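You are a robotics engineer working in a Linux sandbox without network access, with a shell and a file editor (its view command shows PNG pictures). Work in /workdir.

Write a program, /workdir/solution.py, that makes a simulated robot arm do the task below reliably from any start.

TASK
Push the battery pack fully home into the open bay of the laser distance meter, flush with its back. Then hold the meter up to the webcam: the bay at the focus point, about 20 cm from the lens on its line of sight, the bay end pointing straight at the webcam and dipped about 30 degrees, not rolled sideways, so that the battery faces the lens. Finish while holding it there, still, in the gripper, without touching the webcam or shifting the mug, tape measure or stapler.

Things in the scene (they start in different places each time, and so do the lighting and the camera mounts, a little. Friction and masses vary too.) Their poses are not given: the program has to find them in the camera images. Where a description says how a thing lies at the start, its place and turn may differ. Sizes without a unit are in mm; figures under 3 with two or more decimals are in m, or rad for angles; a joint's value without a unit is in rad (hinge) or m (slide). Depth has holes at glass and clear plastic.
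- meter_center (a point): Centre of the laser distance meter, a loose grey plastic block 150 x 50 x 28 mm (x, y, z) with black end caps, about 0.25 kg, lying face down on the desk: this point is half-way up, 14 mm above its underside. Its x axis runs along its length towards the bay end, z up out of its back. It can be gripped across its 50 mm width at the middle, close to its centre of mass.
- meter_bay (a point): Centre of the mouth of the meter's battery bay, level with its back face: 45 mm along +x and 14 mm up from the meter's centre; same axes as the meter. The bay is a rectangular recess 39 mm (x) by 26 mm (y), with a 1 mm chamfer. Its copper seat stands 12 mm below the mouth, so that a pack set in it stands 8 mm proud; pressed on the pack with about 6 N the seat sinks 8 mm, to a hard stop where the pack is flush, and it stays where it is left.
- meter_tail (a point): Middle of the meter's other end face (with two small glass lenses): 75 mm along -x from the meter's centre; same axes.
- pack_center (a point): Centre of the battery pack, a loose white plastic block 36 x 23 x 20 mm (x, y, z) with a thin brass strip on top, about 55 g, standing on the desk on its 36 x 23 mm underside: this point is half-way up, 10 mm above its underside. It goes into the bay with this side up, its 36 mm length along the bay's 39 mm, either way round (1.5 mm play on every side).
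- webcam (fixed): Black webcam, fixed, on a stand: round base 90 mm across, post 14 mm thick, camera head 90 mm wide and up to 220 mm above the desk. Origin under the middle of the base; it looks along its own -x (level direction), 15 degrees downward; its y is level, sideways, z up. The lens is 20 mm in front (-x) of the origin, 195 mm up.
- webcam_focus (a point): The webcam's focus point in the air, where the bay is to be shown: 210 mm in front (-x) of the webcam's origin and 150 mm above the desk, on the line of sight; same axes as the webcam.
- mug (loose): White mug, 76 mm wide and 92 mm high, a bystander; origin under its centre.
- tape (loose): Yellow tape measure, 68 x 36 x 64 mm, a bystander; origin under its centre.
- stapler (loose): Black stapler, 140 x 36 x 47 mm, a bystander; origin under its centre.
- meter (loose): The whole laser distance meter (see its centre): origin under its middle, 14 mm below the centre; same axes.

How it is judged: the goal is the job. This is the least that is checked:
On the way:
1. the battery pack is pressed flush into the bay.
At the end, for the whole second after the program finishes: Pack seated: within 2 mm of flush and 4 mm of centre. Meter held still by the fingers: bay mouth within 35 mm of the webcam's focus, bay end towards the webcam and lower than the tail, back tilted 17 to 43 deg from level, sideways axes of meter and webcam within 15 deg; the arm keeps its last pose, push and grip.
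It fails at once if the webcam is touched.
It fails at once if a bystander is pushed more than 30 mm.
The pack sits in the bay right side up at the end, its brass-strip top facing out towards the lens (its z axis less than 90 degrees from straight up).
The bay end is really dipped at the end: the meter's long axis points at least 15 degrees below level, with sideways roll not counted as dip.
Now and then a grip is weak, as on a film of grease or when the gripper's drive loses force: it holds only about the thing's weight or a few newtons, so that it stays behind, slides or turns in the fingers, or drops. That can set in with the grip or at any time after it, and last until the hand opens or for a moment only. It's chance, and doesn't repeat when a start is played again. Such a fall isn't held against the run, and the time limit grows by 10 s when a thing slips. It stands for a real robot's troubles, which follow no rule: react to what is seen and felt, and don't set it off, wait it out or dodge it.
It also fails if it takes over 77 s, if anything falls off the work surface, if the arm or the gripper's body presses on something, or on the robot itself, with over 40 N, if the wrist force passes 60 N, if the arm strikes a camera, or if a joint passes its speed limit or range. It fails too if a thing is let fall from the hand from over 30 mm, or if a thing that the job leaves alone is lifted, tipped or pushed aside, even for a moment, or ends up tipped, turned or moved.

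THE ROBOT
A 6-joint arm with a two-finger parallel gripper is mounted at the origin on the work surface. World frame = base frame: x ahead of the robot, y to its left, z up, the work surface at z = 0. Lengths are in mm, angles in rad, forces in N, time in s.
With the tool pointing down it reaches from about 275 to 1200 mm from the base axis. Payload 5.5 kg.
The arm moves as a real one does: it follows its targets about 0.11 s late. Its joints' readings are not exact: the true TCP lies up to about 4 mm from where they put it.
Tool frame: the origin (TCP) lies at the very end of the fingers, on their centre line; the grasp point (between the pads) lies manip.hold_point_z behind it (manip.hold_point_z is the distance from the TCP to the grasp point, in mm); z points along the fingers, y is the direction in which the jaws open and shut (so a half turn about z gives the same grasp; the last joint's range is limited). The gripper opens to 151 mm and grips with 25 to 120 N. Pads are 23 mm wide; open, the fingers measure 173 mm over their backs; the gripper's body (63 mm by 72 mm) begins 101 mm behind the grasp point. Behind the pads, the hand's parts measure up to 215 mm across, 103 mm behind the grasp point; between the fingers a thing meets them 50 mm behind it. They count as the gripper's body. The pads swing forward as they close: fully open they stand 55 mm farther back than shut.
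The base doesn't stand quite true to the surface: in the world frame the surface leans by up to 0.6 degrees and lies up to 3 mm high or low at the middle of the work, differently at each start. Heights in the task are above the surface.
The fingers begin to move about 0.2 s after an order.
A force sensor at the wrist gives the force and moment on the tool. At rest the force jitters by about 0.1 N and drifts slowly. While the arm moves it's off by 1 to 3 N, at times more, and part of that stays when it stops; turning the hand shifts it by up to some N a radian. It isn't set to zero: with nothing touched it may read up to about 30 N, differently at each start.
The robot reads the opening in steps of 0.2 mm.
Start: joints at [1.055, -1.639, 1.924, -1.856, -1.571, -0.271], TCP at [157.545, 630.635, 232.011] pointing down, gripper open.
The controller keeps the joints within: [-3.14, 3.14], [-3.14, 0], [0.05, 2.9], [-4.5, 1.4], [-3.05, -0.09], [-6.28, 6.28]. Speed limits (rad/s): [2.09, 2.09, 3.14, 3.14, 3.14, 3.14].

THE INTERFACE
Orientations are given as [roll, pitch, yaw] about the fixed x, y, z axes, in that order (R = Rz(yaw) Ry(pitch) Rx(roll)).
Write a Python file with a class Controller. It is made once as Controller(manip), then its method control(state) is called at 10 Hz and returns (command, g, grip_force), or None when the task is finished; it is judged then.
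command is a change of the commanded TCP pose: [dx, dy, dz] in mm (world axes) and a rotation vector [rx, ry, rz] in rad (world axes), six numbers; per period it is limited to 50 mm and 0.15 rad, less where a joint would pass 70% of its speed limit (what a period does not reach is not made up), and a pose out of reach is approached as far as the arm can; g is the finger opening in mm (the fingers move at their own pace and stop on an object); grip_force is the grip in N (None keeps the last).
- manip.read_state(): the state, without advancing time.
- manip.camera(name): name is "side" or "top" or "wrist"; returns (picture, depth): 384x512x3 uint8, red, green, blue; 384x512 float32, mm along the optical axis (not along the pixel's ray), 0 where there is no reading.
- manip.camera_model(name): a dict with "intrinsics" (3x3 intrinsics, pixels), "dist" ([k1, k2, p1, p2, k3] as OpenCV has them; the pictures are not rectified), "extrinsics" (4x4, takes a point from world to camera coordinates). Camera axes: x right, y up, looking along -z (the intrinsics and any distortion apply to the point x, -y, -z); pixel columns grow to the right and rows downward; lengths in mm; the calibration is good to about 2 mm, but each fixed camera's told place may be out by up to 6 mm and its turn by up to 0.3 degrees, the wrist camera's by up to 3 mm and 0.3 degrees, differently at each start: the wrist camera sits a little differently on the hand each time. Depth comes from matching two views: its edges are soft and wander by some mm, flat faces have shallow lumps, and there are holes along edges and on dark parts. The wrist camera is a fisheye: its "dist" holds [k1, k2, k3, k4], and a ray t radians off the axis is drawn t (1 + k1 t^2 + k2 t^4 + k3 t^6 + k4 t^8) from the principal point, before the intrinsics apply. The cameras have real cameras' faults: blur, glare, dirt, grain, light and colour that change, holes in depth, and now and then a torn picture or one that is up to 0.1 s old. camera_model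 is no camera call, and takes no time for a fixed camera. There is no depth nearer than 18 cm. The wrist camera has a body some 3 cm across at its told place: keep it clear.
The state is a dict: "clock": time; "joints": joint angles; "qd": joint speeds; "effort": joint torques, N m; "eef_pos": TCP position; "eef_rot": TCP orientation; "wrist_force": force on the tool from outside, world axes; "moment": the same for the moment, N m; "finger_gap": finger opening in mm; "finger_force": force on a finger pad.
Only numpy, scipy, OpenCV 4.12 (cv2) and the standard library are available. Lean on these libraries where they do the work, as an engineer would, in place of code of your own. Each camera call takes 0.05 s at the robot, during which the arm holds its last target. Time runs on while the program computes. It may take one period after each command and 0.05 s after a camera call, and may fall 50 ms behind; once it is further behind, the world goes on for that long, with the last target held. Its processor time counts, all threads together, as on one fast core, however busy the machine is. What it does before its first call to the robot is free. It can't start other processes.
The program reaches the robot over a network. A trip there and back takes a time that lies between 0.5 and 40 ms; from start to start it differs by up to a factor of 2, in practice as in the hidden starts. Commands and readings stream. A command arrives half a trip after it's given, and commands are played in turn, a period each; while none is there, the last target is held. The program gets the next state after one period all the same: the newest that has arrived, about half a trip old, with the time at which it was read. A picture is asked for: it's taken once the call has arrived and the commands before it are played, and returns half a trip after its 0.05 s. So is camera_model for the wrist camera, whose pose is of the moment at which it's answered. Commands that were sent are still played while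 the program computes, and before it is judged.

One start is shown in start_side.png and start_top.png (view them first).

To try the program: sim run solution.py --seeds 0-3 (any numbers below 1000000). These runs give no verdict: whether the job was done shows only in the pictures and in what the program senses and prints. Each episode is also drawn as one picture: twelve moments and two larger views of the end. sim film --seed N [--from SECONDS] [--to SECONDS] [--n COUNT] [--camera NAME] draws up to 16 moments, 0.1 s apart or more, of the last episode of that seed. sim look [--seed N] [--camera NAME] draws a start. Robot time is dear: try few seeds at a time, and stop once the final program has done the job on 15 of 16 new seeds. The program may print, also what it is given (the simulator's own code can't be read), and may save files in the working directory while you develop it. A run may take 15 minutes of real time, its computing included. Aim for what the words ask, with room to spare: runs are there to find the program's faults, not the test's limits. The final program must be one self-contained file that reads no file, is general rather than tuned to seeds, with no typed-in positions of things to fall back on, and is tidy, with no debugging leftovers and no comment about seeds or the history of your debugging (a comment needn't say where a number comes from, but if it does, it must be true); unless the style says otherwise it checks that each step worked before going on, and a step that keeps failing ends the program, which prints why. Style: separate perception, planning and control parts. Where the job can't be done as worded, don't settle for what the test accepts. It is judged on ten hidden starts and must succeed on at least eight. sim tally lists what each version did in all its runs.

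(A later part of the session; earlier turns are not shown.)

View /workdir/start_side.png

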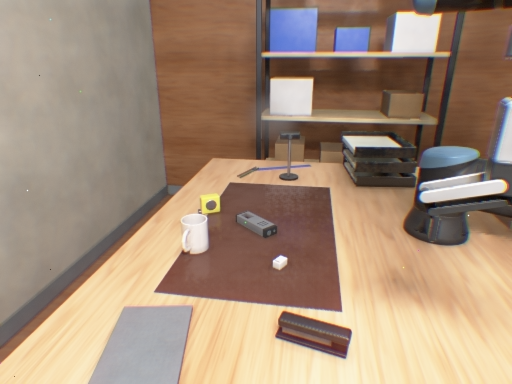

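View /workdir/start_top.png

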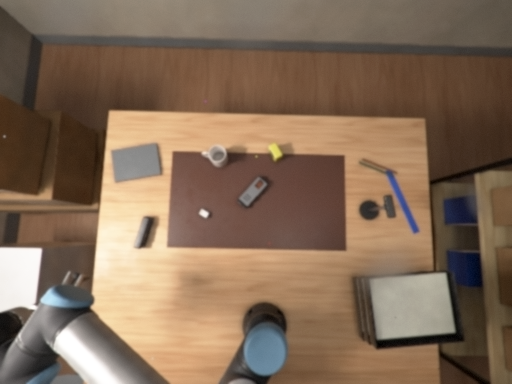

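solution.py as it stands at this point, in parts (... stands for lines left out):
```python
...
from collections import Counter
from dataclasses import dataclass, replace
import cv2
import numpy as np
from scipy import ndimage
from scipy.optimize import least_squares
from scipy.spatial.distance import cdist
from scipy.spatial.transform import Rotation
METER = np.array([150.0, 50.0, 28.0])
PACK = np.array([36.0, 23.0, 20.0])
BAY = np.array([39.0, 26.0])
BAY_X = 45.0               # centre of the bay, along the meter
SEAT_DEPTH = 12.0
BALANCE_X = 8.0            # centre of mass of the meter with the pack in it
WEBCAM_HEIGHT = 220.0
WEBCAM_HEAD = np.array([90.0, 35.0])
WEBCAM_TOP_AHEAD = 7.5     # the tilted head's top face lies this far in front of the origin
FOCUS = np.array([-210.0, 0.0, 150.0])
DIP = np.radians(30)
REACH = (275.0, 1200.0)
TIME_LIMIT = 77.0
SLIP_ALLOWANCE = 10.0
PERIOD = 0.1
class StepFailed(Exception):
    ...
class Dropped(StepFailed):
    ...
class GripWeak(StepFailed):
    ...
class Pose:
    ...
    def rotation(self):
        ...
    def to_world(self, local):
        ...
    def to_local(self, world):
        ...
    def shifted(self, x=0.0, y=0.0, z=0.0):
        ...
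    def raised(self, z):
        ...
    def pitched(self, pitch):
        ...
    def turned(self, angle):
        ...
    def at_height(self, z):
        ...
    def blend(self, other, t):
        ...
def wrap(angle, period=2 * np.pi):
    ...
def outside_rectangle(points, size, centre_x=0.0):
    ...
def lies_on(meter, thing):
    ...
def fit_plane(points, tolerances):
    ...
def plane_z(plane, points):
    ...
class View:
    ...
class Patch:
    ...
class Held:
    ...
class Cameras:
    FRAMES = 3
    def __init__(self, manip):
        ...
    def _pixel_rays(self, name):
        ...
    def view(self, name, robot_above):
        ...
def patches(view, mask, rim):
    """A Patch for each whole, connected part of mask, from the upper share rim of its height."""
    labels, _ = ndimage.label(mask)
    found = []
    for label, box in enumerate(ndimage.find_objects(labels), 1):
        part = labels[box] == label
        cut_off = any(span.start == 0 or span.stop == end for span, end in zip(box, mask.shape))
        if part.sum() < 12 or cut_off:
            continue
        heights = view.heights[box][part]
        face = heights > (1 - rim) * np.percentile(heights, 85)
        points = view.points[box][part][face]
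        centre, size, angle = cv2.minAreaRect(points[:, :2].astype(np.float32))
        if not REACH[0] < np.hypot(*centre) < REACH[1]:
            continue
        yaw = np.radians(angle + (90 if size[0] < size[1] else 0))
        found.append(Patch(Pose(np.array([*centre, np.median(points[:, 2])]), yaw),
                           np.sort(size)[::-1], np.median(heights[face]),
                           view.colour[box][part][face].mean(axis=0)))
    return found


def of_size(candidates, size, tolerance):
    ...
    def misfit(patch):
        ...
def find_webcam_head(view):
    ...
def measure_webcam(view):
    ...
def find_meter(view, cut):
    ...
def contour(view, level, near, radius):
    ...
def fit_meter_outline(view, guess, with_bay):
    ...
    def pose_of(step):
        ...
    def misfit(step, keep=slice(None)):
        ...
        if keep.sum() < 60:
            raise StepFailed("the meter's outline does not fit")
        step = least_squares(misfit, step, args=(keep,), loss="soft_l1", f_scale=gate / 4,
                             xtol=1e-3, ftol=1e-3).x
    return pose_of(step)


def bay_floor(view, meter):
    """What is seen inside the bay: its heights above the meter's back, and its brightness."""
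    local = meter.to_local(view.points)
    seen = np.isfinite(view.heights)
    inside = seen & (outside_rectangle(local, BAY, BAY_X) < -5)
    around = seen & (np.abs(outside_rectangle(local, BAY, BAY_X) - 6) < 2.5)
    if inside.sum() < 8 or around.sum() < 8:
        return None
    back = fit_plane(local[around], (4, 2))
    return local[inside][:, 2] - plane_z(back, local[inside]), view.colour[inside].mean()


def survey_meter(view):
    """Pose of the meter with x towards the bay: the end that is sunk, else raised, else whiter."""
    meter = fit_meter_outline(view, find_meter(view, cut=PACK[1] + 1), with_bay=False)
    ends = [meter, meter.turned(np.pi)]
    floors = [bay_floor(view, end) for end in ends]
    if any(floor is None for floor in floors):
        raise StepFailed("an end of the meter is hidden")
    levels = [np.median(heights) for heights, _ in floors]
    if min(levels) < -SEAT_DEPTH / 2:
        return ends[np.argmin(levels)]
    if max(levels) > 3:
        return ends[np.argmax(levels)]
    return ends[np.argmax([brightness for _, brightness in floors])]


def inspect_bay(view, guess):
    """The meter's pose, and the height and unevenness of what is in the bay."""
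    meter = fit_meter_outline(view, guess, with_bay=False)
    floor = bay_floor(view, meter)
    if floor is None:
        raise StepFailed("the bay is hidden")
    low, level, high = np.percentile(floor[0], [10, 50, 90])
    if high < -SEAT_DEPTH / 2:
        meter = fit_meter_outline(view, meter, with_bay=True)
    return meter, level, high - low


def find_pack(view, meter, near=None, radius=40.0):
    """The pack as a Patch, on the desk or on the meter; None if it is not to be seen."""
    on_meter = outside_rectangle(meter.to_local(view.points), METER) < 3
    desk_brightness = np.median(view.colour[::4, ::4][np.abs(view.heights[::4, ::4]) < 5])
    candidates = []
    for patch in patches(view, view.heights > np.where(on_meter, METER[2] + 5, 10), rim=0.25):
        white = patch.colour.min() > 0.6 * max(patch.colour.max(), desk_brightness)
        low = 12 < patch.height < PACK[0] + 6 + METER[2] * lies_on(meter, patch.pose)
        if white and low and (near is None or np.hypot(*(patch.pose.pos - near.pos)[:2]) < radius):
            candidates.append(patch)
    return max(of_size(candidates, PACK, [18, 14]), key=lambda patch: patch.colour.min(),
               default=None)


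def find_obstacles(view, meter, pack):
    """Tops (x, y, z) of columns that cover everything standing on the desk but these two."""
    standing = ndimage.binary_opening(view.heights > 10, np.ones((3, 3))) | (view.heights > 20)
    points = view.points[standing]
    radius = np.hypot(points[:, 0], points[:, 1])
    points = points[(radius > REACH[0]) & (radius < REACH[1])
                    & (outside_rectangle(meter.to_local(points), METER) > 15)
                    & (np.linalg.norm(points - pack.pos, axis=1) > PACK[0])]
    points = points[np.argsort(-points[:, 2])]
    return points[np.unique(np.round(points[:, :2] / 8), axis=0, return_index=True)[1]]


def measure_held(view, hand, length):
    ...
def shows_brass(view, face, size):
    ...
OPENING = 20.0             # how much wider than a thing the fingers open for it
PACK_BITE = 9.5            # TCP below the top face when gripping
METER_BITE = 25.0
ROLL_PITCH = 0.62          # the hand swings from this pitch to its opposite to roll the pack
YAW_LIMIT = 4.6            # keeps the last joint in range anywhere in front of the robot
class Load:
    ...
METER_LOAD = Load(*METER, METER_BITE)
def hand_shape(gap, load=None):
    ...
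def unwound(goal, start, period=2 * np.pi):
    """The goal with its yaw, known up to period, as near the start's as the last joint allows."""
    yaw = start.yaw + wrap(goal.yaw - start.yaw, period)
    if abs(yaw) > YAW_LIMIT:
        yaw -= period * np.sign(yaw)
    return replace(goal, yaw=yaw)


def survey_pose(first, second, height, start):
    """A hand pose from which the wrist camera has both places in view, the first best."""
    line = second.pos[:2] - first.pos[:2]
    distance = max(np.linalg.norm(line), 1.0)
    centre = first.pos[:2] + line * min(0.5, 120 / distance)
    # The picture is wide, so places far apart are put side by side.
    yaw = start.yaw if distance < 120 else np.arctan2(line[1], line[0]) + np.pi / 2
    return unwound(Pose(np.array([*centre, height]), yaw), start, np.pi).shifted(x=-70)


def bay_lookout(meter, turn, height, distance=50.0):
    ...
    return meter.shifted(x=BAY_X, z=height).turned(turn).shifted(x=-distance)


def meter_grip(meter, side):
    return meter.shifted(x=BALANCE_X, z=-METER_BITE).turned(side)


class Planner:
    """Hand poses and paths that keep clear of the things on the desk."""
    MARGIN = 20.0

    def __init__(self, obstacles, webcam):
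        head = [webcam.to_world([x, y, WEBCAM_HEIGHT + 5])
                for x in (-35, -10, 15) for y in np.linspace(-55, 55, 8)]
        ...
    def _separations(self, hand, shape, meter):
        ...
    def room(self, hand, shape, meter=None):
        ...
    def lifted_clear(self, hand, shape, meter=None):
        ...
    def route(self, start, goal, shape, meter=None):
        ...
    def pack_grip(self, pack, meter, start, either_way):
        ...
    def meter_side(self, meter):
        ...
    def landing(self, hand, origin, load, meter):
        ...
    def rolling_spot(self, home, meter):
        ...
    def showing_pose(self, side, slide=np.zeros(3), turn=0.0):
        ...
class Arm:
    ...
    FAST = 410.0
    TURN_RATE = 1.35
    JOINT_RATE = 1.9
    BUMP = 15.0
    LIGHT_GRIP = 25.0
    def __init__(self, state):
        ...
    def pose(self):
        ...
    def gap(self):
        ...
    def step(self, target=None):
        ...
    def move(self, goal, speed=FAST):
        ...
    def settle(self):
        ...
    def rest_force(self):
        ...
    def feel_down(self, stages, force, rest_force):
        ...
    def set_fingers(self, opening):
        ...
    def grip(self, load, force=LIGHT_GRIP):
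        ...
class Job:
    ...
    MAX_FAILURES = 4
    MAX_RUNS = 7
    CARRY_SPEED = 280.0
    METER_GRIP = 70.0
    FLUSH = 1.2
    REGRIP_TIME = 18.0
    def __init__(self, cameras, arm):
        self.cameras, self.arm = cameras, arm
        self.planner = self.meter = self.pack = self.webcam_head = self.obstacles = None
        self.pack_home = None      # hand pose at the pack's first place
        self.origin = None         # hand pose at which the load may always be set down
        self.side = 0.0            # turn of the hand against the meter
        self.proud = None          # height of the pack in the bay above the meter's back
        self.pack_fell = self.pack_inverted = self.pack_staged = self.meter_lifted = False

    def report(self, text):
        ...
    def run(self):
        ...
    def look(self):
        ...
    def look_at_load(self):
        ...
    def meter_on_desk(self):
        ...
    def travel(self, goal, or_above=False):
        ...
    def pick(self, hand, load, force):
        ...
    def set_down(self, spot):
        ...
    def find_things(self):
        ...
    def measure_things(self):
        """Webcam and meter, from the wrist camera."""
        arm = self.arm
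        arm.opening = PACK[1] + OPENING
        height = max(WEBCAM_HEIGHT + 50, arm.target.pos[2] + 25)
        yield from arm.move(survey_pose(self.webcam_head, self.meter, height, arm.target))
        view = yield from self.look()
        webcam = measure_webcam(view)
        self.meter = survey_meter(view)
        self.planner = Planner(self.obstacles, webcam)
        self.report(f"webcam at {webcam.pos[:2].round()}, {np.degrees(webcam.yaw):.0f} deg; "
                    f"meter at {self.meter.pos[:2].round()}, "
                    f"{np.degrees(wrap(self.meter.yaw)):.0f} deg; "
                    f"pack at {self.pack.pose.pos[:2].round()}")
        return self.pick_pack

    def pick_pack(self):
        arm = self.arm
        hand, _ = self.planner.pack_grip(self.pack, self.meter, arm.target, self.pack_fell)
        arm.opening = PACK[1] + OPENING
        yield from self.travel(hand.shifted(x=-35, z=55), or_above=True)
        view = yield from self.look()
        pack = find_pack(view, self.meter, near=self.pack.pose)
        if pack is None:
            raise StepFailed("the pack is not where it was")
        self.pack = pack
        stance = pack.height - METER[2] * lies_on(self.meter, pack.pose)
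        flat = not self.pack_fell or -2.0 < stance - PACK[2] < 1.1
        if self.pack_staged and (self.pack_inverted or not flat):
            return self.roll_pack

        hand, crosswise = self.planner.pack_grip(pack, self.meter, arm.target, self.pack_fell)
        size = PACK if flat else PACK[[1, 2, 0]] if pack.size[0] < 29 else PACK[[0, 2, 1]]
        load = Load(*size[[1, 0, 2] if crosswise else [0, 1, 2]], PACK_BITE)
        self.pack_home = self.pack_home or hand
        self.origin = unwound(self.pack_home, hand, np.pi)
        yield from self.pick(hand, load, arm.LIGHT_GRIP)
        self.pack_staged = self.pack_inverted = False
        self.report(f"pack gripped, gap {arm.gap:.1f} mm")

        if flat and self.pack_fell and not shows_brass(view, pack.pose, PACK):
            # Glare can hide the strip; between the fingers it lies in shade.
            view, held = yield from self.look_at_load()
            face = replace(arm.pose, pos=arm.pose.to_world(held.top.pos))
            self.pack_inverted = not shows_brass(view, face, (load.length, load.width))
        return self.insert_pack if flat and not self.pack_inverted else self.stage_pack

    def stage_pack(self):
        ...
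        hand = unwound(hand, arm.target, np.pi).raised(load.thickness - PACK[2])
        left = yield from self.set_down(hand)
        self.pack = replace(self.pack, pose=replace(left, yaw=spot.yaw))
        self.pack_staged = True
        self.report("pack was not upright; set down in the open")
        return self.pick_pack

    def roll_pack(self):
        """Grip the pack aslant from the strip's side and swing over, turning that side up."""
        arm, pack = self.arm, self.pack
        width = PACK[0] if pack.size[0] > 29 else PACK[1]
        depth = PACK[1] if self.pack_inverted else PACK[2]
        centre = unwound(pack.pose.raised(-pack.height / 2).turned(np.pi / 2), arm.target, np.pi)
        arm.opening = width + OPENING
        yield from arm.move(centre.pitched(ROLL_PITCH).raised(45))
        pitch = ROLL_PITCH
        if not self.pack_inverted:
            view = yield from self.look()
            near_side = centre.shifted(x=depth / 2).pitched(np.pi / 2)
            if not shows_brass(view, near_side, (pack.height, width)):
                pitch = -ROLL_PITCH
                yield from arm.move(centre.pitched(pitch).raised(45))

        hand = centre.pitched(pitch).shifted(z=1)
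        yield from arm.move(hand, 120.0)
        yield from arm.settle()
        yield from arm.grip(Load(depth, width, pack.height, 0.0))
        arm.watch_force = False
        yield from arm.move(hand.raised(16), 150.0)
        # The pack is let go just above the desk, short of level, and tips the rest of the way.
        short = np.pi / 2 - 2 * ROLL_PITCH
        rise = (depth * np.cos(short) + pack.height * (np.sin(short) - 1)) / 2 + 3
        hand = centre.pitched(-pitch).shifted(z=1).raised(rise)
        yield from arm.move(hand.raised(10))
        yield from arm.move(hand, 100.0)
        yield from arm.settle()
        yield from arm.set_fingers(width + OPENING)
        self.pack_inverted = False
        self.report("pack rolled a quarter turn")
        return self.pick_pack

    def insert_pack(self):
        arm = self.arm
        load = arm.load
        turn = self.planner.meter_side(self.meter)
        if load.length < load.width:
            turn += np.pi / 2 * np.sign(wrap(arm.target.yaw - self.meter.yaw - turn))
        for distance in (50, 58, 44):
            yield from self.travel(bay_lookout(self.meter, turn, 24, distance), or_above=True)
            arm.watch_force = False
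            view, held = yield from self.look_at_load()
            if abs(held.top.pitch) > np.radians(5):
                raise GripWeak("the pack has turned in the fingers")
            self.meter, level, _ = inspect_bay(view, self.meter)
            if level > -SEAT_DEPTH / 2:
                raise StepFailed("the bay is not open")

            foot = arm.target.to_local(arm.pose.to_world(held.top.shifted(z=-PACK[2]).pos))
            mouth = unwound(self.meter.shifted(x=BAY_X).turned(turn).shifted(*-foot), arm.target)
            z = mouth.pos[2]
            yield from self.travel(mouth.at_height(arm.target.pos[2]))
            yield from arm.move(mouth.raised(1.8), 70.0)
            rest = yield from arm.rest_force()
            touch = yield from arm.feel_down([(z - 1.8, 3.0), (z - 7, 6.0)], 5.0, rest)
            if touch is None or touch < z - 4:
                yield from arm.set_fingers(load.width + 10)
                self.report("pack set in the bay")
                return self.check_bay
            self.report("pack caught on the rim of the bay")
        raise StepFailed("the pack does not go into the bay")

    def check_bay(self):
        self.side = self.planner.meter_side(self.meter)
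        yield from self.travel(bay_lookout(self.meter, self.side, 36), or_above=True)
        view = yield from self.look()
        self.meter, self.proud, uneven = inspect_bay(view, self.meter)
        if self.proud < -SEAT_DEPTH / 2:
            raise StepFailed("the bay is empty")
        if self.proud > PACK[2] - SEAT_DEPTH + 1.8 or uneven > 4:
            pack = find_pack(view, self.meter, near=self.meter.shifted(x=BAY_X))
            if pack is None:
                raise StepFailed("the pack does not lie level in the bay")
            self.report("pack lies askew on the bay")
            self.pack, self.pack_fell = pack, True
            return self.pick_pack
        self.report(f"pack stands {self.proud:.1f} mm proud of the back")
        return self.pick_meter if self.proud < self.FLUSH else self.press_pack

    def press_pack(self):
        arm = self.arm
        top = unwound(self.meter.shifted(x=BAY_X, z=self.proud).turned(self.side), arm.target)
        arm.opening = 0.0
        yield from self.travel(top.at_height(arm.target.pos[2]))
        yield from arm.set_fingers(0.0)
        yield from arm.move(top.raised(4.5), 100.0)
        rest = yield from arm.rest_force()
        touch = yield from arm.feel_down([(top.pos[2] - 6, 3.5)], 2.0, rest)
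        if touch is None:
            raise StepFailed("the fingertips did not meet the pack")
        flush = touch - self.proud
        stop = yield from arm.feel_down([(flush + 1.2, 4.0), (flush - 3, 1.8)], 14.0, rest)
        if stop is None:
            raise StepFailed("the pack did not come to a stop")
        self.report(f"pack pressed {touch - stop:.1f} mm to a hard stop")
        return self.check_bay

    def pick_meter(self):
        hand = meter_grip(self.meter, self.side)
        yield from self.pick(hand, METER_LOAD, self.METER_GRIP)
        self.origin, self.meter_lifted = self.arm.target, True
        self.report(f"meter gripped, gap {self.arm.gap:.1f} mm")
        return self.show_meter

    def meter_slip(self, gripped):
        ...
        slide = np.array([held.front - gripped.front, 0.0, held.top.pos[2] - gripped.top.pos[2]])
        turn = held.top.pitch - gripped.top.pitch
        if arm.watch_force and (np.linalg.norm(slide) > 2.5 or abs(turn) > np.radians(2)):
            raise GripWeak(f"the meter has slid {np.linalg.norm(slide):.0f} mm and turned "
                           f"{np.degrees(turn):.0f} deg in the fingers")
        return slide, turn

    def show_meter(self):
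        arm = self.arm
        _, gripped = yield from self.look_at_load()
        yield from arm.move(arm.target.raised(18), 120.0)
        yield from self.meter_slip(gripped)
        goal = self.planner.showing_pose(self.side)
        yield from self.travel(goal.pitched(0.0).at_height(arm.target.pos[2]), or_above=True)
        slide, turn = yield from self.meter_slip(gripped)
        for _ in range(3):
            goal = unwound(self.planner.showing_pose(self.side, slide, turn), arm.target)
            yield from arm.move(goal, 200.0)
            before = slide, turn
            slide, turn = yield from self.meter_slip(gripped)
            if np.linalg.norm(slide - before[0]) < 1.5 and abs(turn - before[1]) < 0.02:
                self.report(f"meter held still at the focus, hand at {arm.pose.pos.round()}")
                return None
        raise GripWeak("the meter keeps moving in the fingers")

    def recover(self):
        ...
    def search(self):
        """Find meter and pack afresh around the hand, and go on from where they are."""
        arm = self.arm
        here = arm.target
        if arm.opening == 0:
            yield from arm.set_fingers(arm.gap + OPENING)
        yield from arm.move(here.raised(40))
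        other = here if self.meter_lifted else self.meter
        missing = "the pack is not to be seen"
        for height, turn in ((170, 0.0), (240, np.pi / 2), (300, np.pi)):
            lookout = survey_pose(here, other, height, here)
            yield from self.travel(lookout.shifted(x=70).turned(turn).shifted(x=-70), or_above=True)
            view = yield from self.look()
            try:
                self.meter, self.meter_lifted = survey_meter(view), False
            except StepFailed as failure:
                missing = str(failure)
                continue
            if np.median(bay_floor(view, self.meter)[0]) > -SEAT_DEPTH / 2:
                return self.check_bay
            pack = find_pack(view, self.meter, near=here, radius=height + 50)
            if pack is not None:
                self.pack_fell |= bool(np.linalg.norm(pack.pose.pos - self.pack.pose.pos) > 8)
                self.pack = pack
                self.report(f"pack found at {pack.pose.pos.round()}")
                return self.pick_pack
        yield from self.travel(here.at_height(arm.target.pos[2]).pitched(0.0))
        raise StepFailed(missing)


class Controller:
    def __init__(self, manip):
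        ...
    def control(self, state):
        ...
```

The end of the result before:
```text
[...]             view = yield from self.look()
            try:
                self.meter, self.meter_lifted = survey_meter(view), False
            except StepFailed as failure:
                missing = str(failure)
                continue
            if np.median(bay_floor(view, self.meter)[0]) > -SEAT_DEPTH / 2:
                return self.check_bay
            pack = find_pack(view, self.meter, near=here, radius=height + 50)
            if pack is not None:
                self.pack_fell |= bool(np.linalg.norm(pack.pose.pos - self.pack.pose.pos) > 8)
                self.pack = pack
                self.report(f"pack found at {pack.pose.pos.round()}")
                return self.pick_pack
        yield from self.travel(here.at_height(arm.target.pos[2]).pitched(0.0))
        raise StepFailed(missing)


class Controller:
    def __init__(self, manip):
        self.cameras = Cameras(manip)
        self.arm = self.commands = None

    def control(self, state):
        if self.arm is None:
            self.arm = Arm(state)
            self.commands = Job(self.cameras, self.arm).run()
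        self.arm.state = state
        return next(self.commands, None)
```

```bash
cd /workdir; python3 - <<'E'
s=open('solution.py').read()
def rep(a,b):
    global s
    assert s.count(a)==1,(s.count(a),a)
    s=s.replace(a,b)
def between(a,b,new):
    global s
    i=s.index(a);j=s.index(b,i);s=s[:i]+new+s[j:]
between('def bay_floor','def find_pack','''def bay_floor(view, meter):
    """Heights above the meter's back of what is seen inside the bay."""
    local = meter.to_local(view.points)
    from_rim = np.where(np.isfinite(view.heights), outside_rectangle(local, BAY, BAY_X), np.inf)
    inside, around = local[from_rim < -5], local[np.abs(from_rim - 6) < 2.5]
    if min(len(inside), len(around)) < 8:
        raise StepFailed("an end of the meter is hidden")
    return inside[:, 2] - plane_z(fit_plane(around, (4, 2)), inside)


def survey_meter(view, last_yaw=None):
    """Pose of the meter with x towards the bay, and whether the bay is empty.

    A filled bay can be level with the back, so it is taken to point roughly along last_yaw.
    """
    meter = fit_meter_outline(view, find_meter(view, cut=PACK[1] + 1), with_bay=False)
    for end in (meter, meter.turned(np.pi)):
        if np.median(bay_floor(view, end)) < -SEAT_DEPTH / 2:
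            return end, True
    if last_yaw is None:
        raise StepFailed("the meter shows no open bay")
    return replace(meter, yaw=last_yaw + wrap(meter.yaw - last_yaw, np.pi)), False


def inspect_bay(view, guess):
    """The meter's pose, and the height and unevenness of what is in the bay."""
    meter = fit_meter_outline(view, guess, with_bay=False)
    low, level, high = np.percentile(bay_floor(view, meter), [10, 50, 90])
    if high < -SEAT_DEPTH / 2:
        meter = fit_meter_outline(view, meter, with_bay=True)
    return meter, level, high - low


''')
rep('''def find_obstacles''','''def pack_extent(pack, meter):
    """Length, width and height of the pack as it lies: flat, on its side or on its end."""
    stance = pack.height - METER[2] * lies_on(meter, pack.pose)
    if -2.0 < stance - PACK[2] < 1.1:
        return PACK
    on_end = pack.size[0] < (PACK[0] + PACK[1]) / 2
    return PACK[[1, 2, 0]] if on_end else PACK[[0, 2, 1]]


def find_obstacles''')
rep('''    """A Patch for each whole, connected part of mask, from the upper share rim of its height."""''',
'''    """A Patch for each whole, connected part of mask; points up to a share rim below its top count."""'''.replace("A Patch for each whole, connected part of mask; points up to a share rim below its top count.","A Patch for each whole, connected part of mask.\n\n    rim is the share of a part's height, from its top down, that counts as its top face.\n    "))
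rep("def survey_pose(first, second, height, start):","def survey_pose(first, second, height, start, turn=0.0):")
rep('''    return unwound(Pose(np.array([*centre, height]), yaw), start, np.pi).shifted(x=-70)
''','''    above = unwound(Pose(np.array([*centre, height]), yaw), start, np.pi)
    return above.turned(turn).shifted(x=-70)
''')
rep('''class Planner:''','''def roll_poses(centre, pitch, extent):
    """Hand poses for gripping the pack at pitch and for letting it go after the swing.

    It is let go just above the desk, short of level, and tips the rest of the way.
    """
    _, depth, height = extent
    short = np.pi / 2 - 2 * abs(pitch)
    rise = (depth * np.cos(short) + height * np.sin(short) - height) / 2 + 3
    return centre.pitched(pitch).shifted(z=1), centre.pitched(-pitch).shifted(z=1).raised(rise)


class Planner:''')
rep("        self.meter = survey_meter(view)\n        self.planner","        self.meter, _ = survey_meter(view)\n        self.planner")
between('    def pick_pack','        self.pack_home = self.pack_home or','''    def pick_pack(self):
        """Look at the pack from close by and grip it; after a fall, see which way up it is."""
        arm = self.arm
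        hand, _ = self.planner.pack_grip(self.pack, self.meter, arm.target, self.pack_fell)
        arm.opening = PACK[1] + OPENING
        yield from self.travel(hand.shifted(x=-35, z=55), or_above=True)
        view = yield from self.look()
        pack = find_pack(view, self.meter, near=self.pack.pose)
        if pack is None:
            raise StepFailed("the pack is not where it was")
        self.pack = pack
        length, width, height = pack_extent(pack, self.meter) if self.pack_fell else PACK
        flat = height == PACK[2]
        if self.pack_staged and (self.pack_inverted or not flat):
            return self.roll_pack

        hand, crosswise = self.planner.pack_grip(pack, self.meter, arm.target, self.pack_fell)
        load = Load(*((width, length) if crosswise else (length, width)), height, PACK_BITE)
''')
rep("yield from self.pick(hand, load, arm.LIGHT_GRIP)","yield from self.pick(hand, load, Arm.LIGHT_GRIP)")
between('    def roll_pack','        self.pack_inverted = False\n        self.report("pack rolled','''    def roll_pack(self):
        """Grip the pack aslant from the strip's side and swing over, turning that side up."""
        arm = self.arm
        width, depth, height = extent = pack_extent(self.pack, self.meter)
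        centre = unwound(self.pack.pose.raised(-height / 2).turned(np.pi / 2), arm.target, np.pi)
        arm.opening = width + OPENING
        pitch = ROLL_PITCH
        yield from arm.move(centre.pitched(pitch).raised(45))
        if not self.pack_inverted:
            view = yield from self.look()
            near_side = centre.shifted(x=depth / 2).pitched(np.pi / 2)
            if not shows_brass(view, near_side, (height, width)):
                pitch = -pitch
                yield from arm.move(centre.pitched(pitch).raised(45))

        grip, release = roll_poses(centre, pitch, extent)
        yield from arm.move(grip, 120.0)
        yield from arm.settle()
        yield from arm.grip(Load(depth, width, height, 0.0))
        arm.watch_force = False
        yield from arm.move(grip.raised(16), 150.0)
        yield from arm.move(release.raised(10))
        yield from arm.move(release, 100.0)
        yield from arm.settle()
        yield from arm.set_fingers(width + OPENING)
''')
rep("    def insert_pack(self):\n",'    def insert_pack(self):\n        """Measure pack and bay in one picture, so that calibration errors cancel, and lower it in."""\n'.replace("Measure pack and bay in one picture, so that calibration errors cancel, and lower it in.","Lower the pack into the bay. Both are measured in one picture, so offsets cancel."))
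rep("    def check_bay(self):\n",'    def check_bay(self):\n        """Measure how the pack sits in the bay, and choose what to do about it."""\n')
rep("    def press_pack(self):\n",'    def press_pack(self):\n        """Push with the shut fingertips until the seat meets its stop."""\n')
rep("    def pick_meter(self):\n",'    def pick_meter(self):\n        """Grip the meter across its width, at its centre of mass."""\n')
rep("    def show_meter(self):\n",'    def show_meter(self):\n        """Lift, carry low to below the focus, then rise and dip, checking the grip each time."""\n')
between('        other = here if self.meter_lifted','            pack = find_pack(view, self.meter, near=here','''        last_meter = here.turned(-self.side) if self.meter_lifted else self.meter
        for height, turn in ((170, 0.0), (240, np.pi / 2), (300, np.pi)):
            yield from self.travel(survey_pose(here, last_meter, height, here, turn), or_above=True)
            view = yield from self.look()
            try:
                self.meter, bay_empty = survey_meter(view, last_meter.yaw)
            except StepFailed as failure:
                missing = str(failure)
                continue
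            self.meter_lifted, missing = False, "the pack is not to be seen"
            if not bay_empty:
                return self.check_bay
''')
rep('''        yield from self.travel(here.at_height(arm.target.pos[2]).pitched(0.0))
''','''        yield from self.travel(here.at_height(arm.target.pos[2]).pitched(0.0))
''')
rep("        self.pack_fell = self.pack_inverted = self.pack_staged = self.meter_lifted = False\n",
'''        self.meter_lifted = False  # the meter is no longer where it was last seen
        self.pack_fell = False     # the pack may no longer be upright
        self.pack_inverted = False
        self.pack_staged = False   # the pack lies at the rolling spot
''')
open('solution.py','w').write(s)
E
awk 'length>100{print FILENAME": "FNR": "length}' solution.py; python3 -m pyflakes solution.py 2>&1 | head; sed -n 350,815p solution.py
```

```text
    stance = pack.height - METER[2] * lies_on(meter, pack.pose)
    if -2.0 < stance - PACK[2] < 1.1:
        return PACK
    on_end = pack.size[0] < (PACK[0] + PACK[1]) / 2
    return PACK[[1, 2, 0]] if on_end else PACK[[0, 2, 1]]


def find_obstacles(view, meter, pack):
    """Tops (x, y, z) of columns that cover everything standing on the desk but these two."""
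    standing = ndimage.binary_opening(view.heights > 10, np.ones((3, 3))) | (view.heights > 20)
    points = view.points[standing]
    radius = np.hypot(points[:, 0], points[:, 1])
    points = points[(radius > REACH[0]) & (radius < REACH[1])
                    & (outside_rectangle(meter.to_local(points), METER) > 15)
                    & (np.linalg.norm(points - pack.pos, axis=1) > PACK[0])]
    points = points[np.argsort(-points[:, 2])]
    return points[np.unique(np.round(points[:, :2] / 8), axis=0, return_index=True)[1]]


def measure_held(view, hand, length):
    """The top face of the thing between the pads, given its length across them."""
    local = hand.to_local(view.points)
    x, y, z = np.moveaxis(local, 2, 0)
    within = (np.abs(x) < length / 2 + 20) & (np.abs(z - 15) < length / 4 + 10)
    within &= view.points[..., 2] - plane_z(view.desk, view.points) > 8
    core = local[within & (np.abs(y) < 5) & (np.abs(x) < 0.3 * length)]
    if len(core) < 20:
        raise GripWeak("no top face is seen between the fingers")
    dx, dz, x0, z0 = cv2.fitLine(core[:, ::2].astype(np.float32), cv2.DIST_HUBER,
                                 0, 0.01, 0.01).ravel()
    frame = Pose(np.array([x0, 0.0, z0]), 0.0, wrap(np.arctan2(-dz, dx), np.pi))

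    # Enlarging the picture around the hand gives the face's outline to a part of a pixel.
    box = ndimage.find_objects((within & (np.abs(y) < 40)).astype(np.uint8))[0]
    fine = cv2.resize(frame.to_local(local[box]), None, fx=3, fy=3)
    face = (np.abs(fine[..., 2]) < 2.5) & (np.abs(fine[..., 1]) < 30)
    between_pads = fine[face & (np.abs(fine[..., 0]) < 7)]
    middle = fine[face & (np.abs(fine[..., 1]) < 5)]
    if min(len(between_pads), len(middle)) < 50:
        raise GripWeak("the thing lies askew in the fingers")
    rear, front = np.percentile(middle[:, 0], [1, 99])
    return Held(frame.shifted((rear + front) / 2, between_pads[:, 1].mean()), x0 + front)


def shows_brass(view, face, size):
    """Whether a yellow strip crosses the white face with about this pose and size."""
    local = face.to_local(view.points)
    near = (outside_rectangle(local, size) < 5) & (np.abs(local[..., 2]) < 7)
    near &= view.points[..., 2] - plane_z(view.desk, view.points) > 3
    if near.sum() < 50:
        raise StepFailed("the pack's face is not to be seen")
    on_face = near & (np.abs(local[..., 2] - np.median(local[near][:, 2])) < 2)
    red, _, blue = view.colour[ndimage.binary_erosion(on_face, iterations=2)].T + 1
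    warmth = np.log(red / blue)
    return len(warmth) > 20 and np.percentile(warmth, 96) - np.median(warmth) > 0.1


# ---------------------------------------------------------------------------------------
# Planning
# ---------------------------------------------------------------------------------------

OPENING = 20.0             # how much wider than a thing the fingers open for it
PACK_BITE = 9.5            # TCP below the top face when gripping
METER_BITE = 25.0
ROLL_PITCH = 0.62          # the hand swings from this pitch to its opposite to roll the pack
YAW_LIMIT = 4.6            # keeps the last joint in range anywhere in front of the robot


@dataclass(frozen=True)
class Load:
    """A block as gripped: its extent along the hand's x, y and z."""
    length: float
    width: float
    thickness: float
    bite: float


METER_LOAD = Load(*METER, METER_BITE)


def hand_shape(gap, load=None):
    """Upright cylinders (x, y, bottom, radius) that cover the hand, wrist and load."""
    parts = [(0, 0, z, 50) for z in (100, 160, 220, 280)]
    parts += [(50, 0, 190, 35), (90, 0, 200, 25), (0, 0, 350, 140)]
    for side in (-1, 1):
        parts += [(x, side * (gap / 2 + 5), 0, 6) for x in (-6, 6)]
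        parts.append((0, side * (gap / 2 + 10), 35, 26))
    if load is not None:
        reach = load.length / 2 - 10
        parts += [(x, 0, load.bite - load.thickness, np.hypot(load.width / 2, 18))
                  for x in np.linspace(-reach, reach, 5)]
    return np.array(parts, dtype=float)


def unwound(goal, start, period=2 * np.pi):
    """The goal with its yaw, known up to period, as near the start's as the last joint allows."""
    yaw = start.yaw + wrap(goal.yaw - start.yaw, period)
    if abs(yaw) > YAW_LIMIT:
        yaw -= period * np.sign(yaw)
    return replace(goal, yaw=yaw)


def survey_pose(first, second, height, start, turn=0.0):
    """A hand pose from which the wrist camera has both places in view, the first best."""
    line = second.pos[:2] - first.pos[:2]
    distance = max(np.linalg.norm(line), 1.0)
    centre = first.pos[:2] + line * min(0.5, 120 / distance)
    # The picture is wide, so places far apart are put side by side.
    yaw = start.yaw if distance < 120 else np.arctan2(line[1], line[0]) + np.pi / 2
    above = unwound(Pose(np.array([*centre, height]), yaw), start, np.pi)
    return above.turned(turn).shifted(x=-70)


def bay_lookout(meter, turn, height, distance=50.0):
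    """A hand pose with the bay clear of the fingers, nearly under the wrist camera."""
    return meter.shifted(x=BAY_X, z=height).turned(turn).shifted(x=-distance)


def meter_grip(meter, side):
    return meter.shifted(x=BALANCE_X, z=-METER_BITE).turned(side)


def roll_poses(centre, pitch, extent):
    """Hand poses for gripping the pack at pitch and for letting it go after the swing.

    It is let go just above the desk, short of level, and tips the rest of the way.
    """
    _, depth, height = extent
    short = np.pi / 2 - 2 * abs(pitch)
    rise = (depth * np.cos(short) + height * np.sin(short) - height) / 2 + 3
    return centre.pitched(pitch).shifted(z=1), centre.pitched(-pitch).shifted(z=1).raised(rise)


class Planner:
    """Hand poses and paths that keep clear of the things on the desk."""
    MARGIN = 20.0

    def __init__(self, obstacles, webcam):
        head = [webcam.to_world([x, y, WEBCAM_HEIGHT + 5])
                for x in (-35, -10, 15) for y in np.linspace(-55, 55, 8)]
        self.obstacles = np.vstack([obstacles, head])
        self.webcam = webcam

    def _separations(self, hand, shape, meter):
        """Sideways and upward gaps between each part of the hand and each obstacle."""
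        tops = self.obstacles
        if meter is not None:
            grid = np.mgrid[-0.5:0.5:26j, -0.5:0.5:9j, 0:1].reshape(3, -1).T
            tops = np.vstack([tops, meter.to_world(grid * METER)])
        tops = tops[np.linalg.norm(tops[:, :2] - hand.pos[:2], axis=1)
                    < 220 + 350 * abs(np.sin(hand.pitch))]
        parts, radii = hand.to_world(shape[:, :3]), shape[:, 3:]
        return (cdist(parts[:, :2], tops[:, :2]) - radii,
                parts[:, 2:] - radii * abs(np.sin(hand.pitch)) - tops[:, 2])

    def room(self, hand, shape, meter=None):
        """Distance from the hand to the nearest obstacle."""
        return np.maximum(*self._separations(hand, shape, meter)).min(initial=100.0)

    def lifted_clear(self, hand, shape, meter=None):
        """The hand pose, raised if need be until it is over everything that is near."""
        aside, above = self._separations(hand, shape, meter)
        return hand.raised(10 - above[aside < self.MARGIN].min(initial=10.0))

    def route(self, start, goal, shape, meter=None):
        """Up, across and down, crossing as low as is clear but not below either end."""
        height = max(start.pos[2], goal.pos[2])
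        span = np.linalg.norm(goal.pos - start.pos) + 100 * abs(goal.yaw - start.yaw)
        for t in np.linspace(0, 1, int(span / 20) + 2):
            height = self.lifted_clear(start.blend(goal, t).at_height(height), shape, meter).pos[2]
        return [start.at_height(height), goal.at_height(height), goal]

    def pack_grip(self, pack, meter, start, either_way):
        """Hand pose for gripping the pack, and whether that is across its length.

        Unless either_way will do, it is gripped across its length only for want of room.
        """
        z = pack.pose.pos[2] - PACK_BITE
        if lies_on(meter, pack.pose):
            z = max(z, meter.pos[2] + 3)
        options = []
        for crosswise in (False, True):
            shape = hand_shape(pack.size[0 if crosswise else 1] + OPENING)
            for turn in np.array([0, np.pi]) + crosswise * np.pi / 2:
                for slide in (0, -4, 4):
                    hand = unwound(pack.pose.turned(turn).shifted(x=slide).at_height(z), start)
                    cost = (abs(hand.yaw - start.yaw) + abs(slide) / 2
                            + 4 * (crosswise and not either_way)
                            + 2 * max(0.0, 6 - self.room(hand, shape, meter)))
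                    options.append((cost, hand, crosswise))
        return min(options, key=lambda option: option[0])[1:]

    def meter_side(self, meter):
        """0 to work with the wrist camera over the bay end, pi if the tail end is roomier."""
        shape = hand_shape(METER[1] + OPENING)
        rooms = [min(self.room(meter_grip(meter, side), shape),
                     self.room(meter.shifted(x=BAY_X).turned(side), shape))
                 for side in (0.0, np.pi)]
        return 0.0 if rooms[0] > min(rooms[1] - 1, 1.5 * self.MARGIN) else np.pi

    def landing(self, hand, origin, load, meter):
        """The nearest clear place for the load on the way back to where it was picked up."""
        shape = hand_shape(load.width + OPENING, load)
        for t in np.linspace(0, 0.9, 10):
            spot = hand.pitched(0.0).blend(origin, t).at_height(origin.pos[2])
            if self.room(spot.raised(-20), shape, meter) > self.MARGIN:
                return spot
        return origin

    def rolling_spot(self, home, meter):
        """A place near home for rolling the pack, x pointing away from the robot's base."""
        shape = hand_shape(PACK[0] + OPENING)
        options = []
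        for offset in np.mgrid[-80:81:40, -120:121:40, 0:1].reshape(3, -1).T:
            pos = home.pos + offset
            spot = Pose(pos, np.arctan2(pos[1], pos[0]))
            room = min(self.room(spot.turned(turn).pitched(ROLL_PITCH).raised(-15), shape, meter)
                       for turn in (-np.pi / 2, np.pi / 2))
            if np.hypot(*pos[:2]) > REACH[0] + 150:
                options.append((np.linalg.norm(offset) / 20 - min(room, self.MARGIN), spot))
        return min(options, key=lambda option: option[0])[1]

    def showing_pose(self, side, slide=np.zeros(3), turn=0.0):
        """The hand pose that puts the bay at the focus, bay end dipped towards the lens.

        slide and turn say how the meter has moved in the hand since it was gripped.
        """
        bay = Pose(self.webcam.to_world(FOCUS), self.webcam.yaw, DIP)
        above_tcp = bay.shifted(x=BALANCE_X - BAY_X).pos
        hand = Pose(above_tcp, bay.yaw + side, DIP * np.cos(side) - turn)
        return hand.shifted(*-slide).shifted(z=-METER_BITE)


# ---------------------------------------------------------------------------------------
# Control
# ---------------------------------------------------------------------------------------

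class Arm:
    """Motions, as generators that yield one command per period."""
    FAST = 410.0
    TURN_RATE = 1.35
    JOINT_RATE = 1.9
    BUMP = 15.0
    LIGHT_GRIP = 25.0

    def __init__(self, state):
        self.state = state
        self.target = self.pose
        self.opening = self.gap
        self.grip_force = self.LIGHT_GRIP
        self.load = None
        self.watch_force = False

    @property
    def pose(self):
        _, pitch, yaw = self.state["eef_rot"]
        return Pose(np.array(self.state["eef_pos"]), yaw, pitch)

    @property
    def gap(self):
        return self.state["finger_gap"]

    def step(self, target=None):
        """One period towards target, keeping watch over the grip."""
        start, target = self.target, target or self.target
        target = start.blend(target, 49 / max(49, np.linalg.norm(target.pos - start.pos)))
        turn = (target.rotation * start.rotation.inv()).as_rotvec()
        pad_force = self.state["finger_force"]
        self.target = target
        yield np.concatenate([target.pos - start.pos, turn]), self.opening, self.grip_force
        if self.load is None:
            return
        if self.gap < self.load.width - 12:
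            raise Dropped("it slipped out of the fingers")
        if self.watch_force and max(pad_force, self.state["finger_force"]) < 0.7 * self.grip_force:
            raise GripWeak("the fingers have lost their force")

    def move(self, goal, speed=FAST):
        """Straight to goal, easing in and out; backs off if it bumps into something."""
        start = self.target
        distance = np.linalg.norm(goal.pos - start.pos)
        angle = abs(goal.yaw - start.yaw) + abs(goal.pitch - start.pitch)
        if distance < 0.05 and angle < 1e-4:
            return
        radius = min(np.hypot(*start.blend(goal, t).pos[:2]) for t in np.linspace(0, 1, 5))
        duration = max(1.5 * distance / speed, 1.5 * angle / self.TURN_RATE,
                       1.5 * (angle + distance / radius) / self.JOINT_RATE,
                       np.sqrt(2 * distance / speed), np.sqrt(angle),
                       1.4 * abs(goal.pitch - start.pitch))
        count = int(np.ceil(duration / PERIOD))
        forces = [self.state["wrist_force"]] * 4
        for t in np.arange(1, count + 1) / count:
            yield from self.step(start.blend(goal, t * t * (3 - 2 * t)))
            push = self.state["wrist_force"] - forces[-4]
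            push[2] = max(push[2], 0.0)    # lifting off takes force away, and is no bump
            forces.append(self.state["wrist_force"])
            if np.linalg.norm(push) > self.BUMP:
                away = self.pose.pos + 3 * push / np.linalg.norm(push)
                yield from self.step(replace(self.target, pos=away))
                raise StepFailed("the hand bumped into something")

    def settle(self):
        """Wait for the arm to come to rest, and make up for what it has not reached."""
        for _ in range(3):
            still = 0
            for _ in range(10):
                still = still + 1 if np.abs(self.state["qd"]).max() < 0.012 else 0
                if still > 1:
                    break
                yield from self.step()
            goal, reached = self.target, self.pose
            yaw_error = wrap(reached.yaw - goal.yaw)
            if np.linalg.norm(reached.pos - goal.pos) < 1.5 and abs(yaw_error) < 0.01:
                return
            self.target = replace(reached, yaw=goal.yaw + yaw_error)
            yield from self.move(goal, 100.0)
        raise StepFailed("the arm does not reach its target")

    def rest_force(self):
        yield from self.settle()
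        first = self.state["wrist_force"][2]
        yield from self.step()
        return (first + self.state["wrist_force"][2]) / 2

    def feel_down(self, stages, force, rest_force):
        """Creep down through stages of (z, speed). Returns the height at which force was met.

        Contacts are stiff and the arm lags, so the target is withdrawn at once on contact.
        """
        for z, speed in stages:
            while self.target.pos[2] > z + 0.01:
                yield from self.step(self.target.raised(-min(self.target.pos[2] - z,
                                                             speed * PERIOD)))
                if self.state["wrist_force"][2] - rest_force > force:
                    touch = self.pose.pos[2]
                    yield from self.step(self.target.at_height(touch + 0.4))
                    yield from self.step()
                    return touch
        return None

    def set_fingers(self, opening):
        self.load, self.opening, self.grip_force = None, opening, self.LIGHT_GRIP
        for _ in range(25):
            if abs(self.gap - opening) < 1.5:
                return
            yield from self.step()
        raise StepFailed("the fingers are blocked")

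    def grip(self, load, force=LIGHT_GRIP):
        """Close lightly first, since closing pads also press the thing onto the desk."""
        self.opening, self.grip_force = 0.0, self.LIGHT_GRIP
        gaps = []
        while len(gaps) < 5 or (np.ptp(gaps[-2:]) > 0.5 and len(gaps) < 20):
            yield from self.step()
            gaps.append(self.gap)
        if not load.width - 9 < self.gap < load.width + 6:
            raise StepFailed(f"the fingers closed to {self.gap:.0f} mm, not {load.width:.0f}")
        self.load, self.grip_force, self.watch_force = load, force, False
        yield from self.step(self.target.raised(0.5))
        for _ in range(4):
            if self.state["finger_force"] < 0.7 * force:
                yield from self.step()
        self.watch_force = True


class Job:
    """The steps of the job. Each checks its result and returns the step that follows."""
    MAX_FAILURES = 4
    MAX_RUNS = 7
    CARRY_SPEED = 280.0
    METER_GRIP = 70.0
    FLUSH = 1.2
    REGRIP_TIME = 18.0

    def __init__(self, cameras, arm):
        self.cameras, self.arm = cameras, arm
        self.planner = self.meter = self.pack = self.webcam_head = self.obstacles = None
        self.pack_home = None      # hand pose at the pack's first place
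        self.origin = None         # hand pose at which the load may always be set down
        self.side = 0.0            # turn of the hand against the meter
        self.proud = None          # height of the pack in the bay above the meter's back
        self.meter_lifted = False  # the meter is no longer where it was last seen
        self.pack_fell = False     # the pack may no longer be upright
        self.pack_inverted = False
        self.pack_staged = False   # the pack lies at the rolling spot

    def report(self, text):
        print(f"{self.arm.state['clock']:5.1f} s  {text}")

    def run(self):
        runs, failures = Counter(), Counter()
        step = self.find_things
        while step is not None:
            name = step.__name__
            runs[name] += 1
            if runs[name] > self.MAX_RUNS:
                self.report(f"giving up: {name} keeps having to be repeated")
                return
            try:
                step = yield from step()
            except StepFailed as failure:
                self.report(f"{name} failed: {failure}")
                failures[name] += 1
                if failures[name] == self.MAX_FAILURES:
                    self.report(f"giving up: {name} keeps failing")
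                    return
                if isinstance(failure, Dropped):
                    self.arm.load = None
                step = self.recover if self.planner else step

    # Building blocks

    def look(self):
        yield from self.arm.settle()
        return self.cameras.view("wrist", self.arm.pose.pos[2] - 16)

    def look_at_load(self):
        view = yield from self.look()
        return view, measure_held(view, self.arm.pose, self.arm.load.length)

    def meter_on_desk(self):
        return None if self.meter_lifted else self.meter

    def travel(self, goal, or_above=False):
        """Go to goal over the obstacles; with or_above, stay higher if goal is not well clear."""
        arm = self.arm
        shape = hand_shape(max(arm.gap, arm.opening), arm.load)
        goal = unwound(goal, arm.target)
        if or_above:
            goal = self.planner.lifted_clear(goal, shape, self.meter_on_desk())
        for waypoint in self.planner.route(arm.target, goal, shape, self.meter_on_desk()):
            yield from arm.move(waypoint, arm.FAST if arm.load is None else self.CARRY_SPEED)

    def pick(self, hand, load, force):
        """Lower the open fingers around the load, by feel where they have little room."""
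        arm = self.arm
        arm.opening = load.width + OPENING
        yield from self.travel(hand.raised(load.bite + 14))
        yield from arm.set_fingers(arm.opening)
        meter = None if load is METER_LOAD else self.meter
        if self.planner.room(hand, hand_shape(arm.opening), meter) < 2:
            rest = yield from arm.rest_force()
            if (yield from arm.feel_down([(hand.pos[2], 4.0)], 4.0, rest)) is not None:
                raise StepFailed("there is no room for the fingers")
        yield from arm.move(unwound(hand, arm.target), 80.0)
        yield from arm.settle()
        yield from arm.grip(load, force)

    def set_down(self, spot):
        """Put the load on the desk at spot, however it has moved in the fingers.

        Returns the pose at which it is left, with the hand's yaw.
        """
        arm = self.arm
        load, arm.watch_force = arm.load, False
        hover = 20 + 0.3 * load.length     # room for a load that hangs aslant
        x, y, z = spot.to_local(arm.target.pos)
        if np.hypot(x, y) > 3 or z > hover or abs(spot.yaw - arm.target.yaw) > 0.05:
            yield from self.travel(spot.raised(hover))
        view = yield from self.look()
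        try:
            held = measure_held(view, arm.pose, load.length)
        except GripWeak:
            held = Held(Pose(np.array([0.0, 0.0, load.bite - 10])), load.length / 2)
        yield from arm.move(arm.target.pitched(-np.clip(held.top.pitch, -0.6, 0.6)))
```

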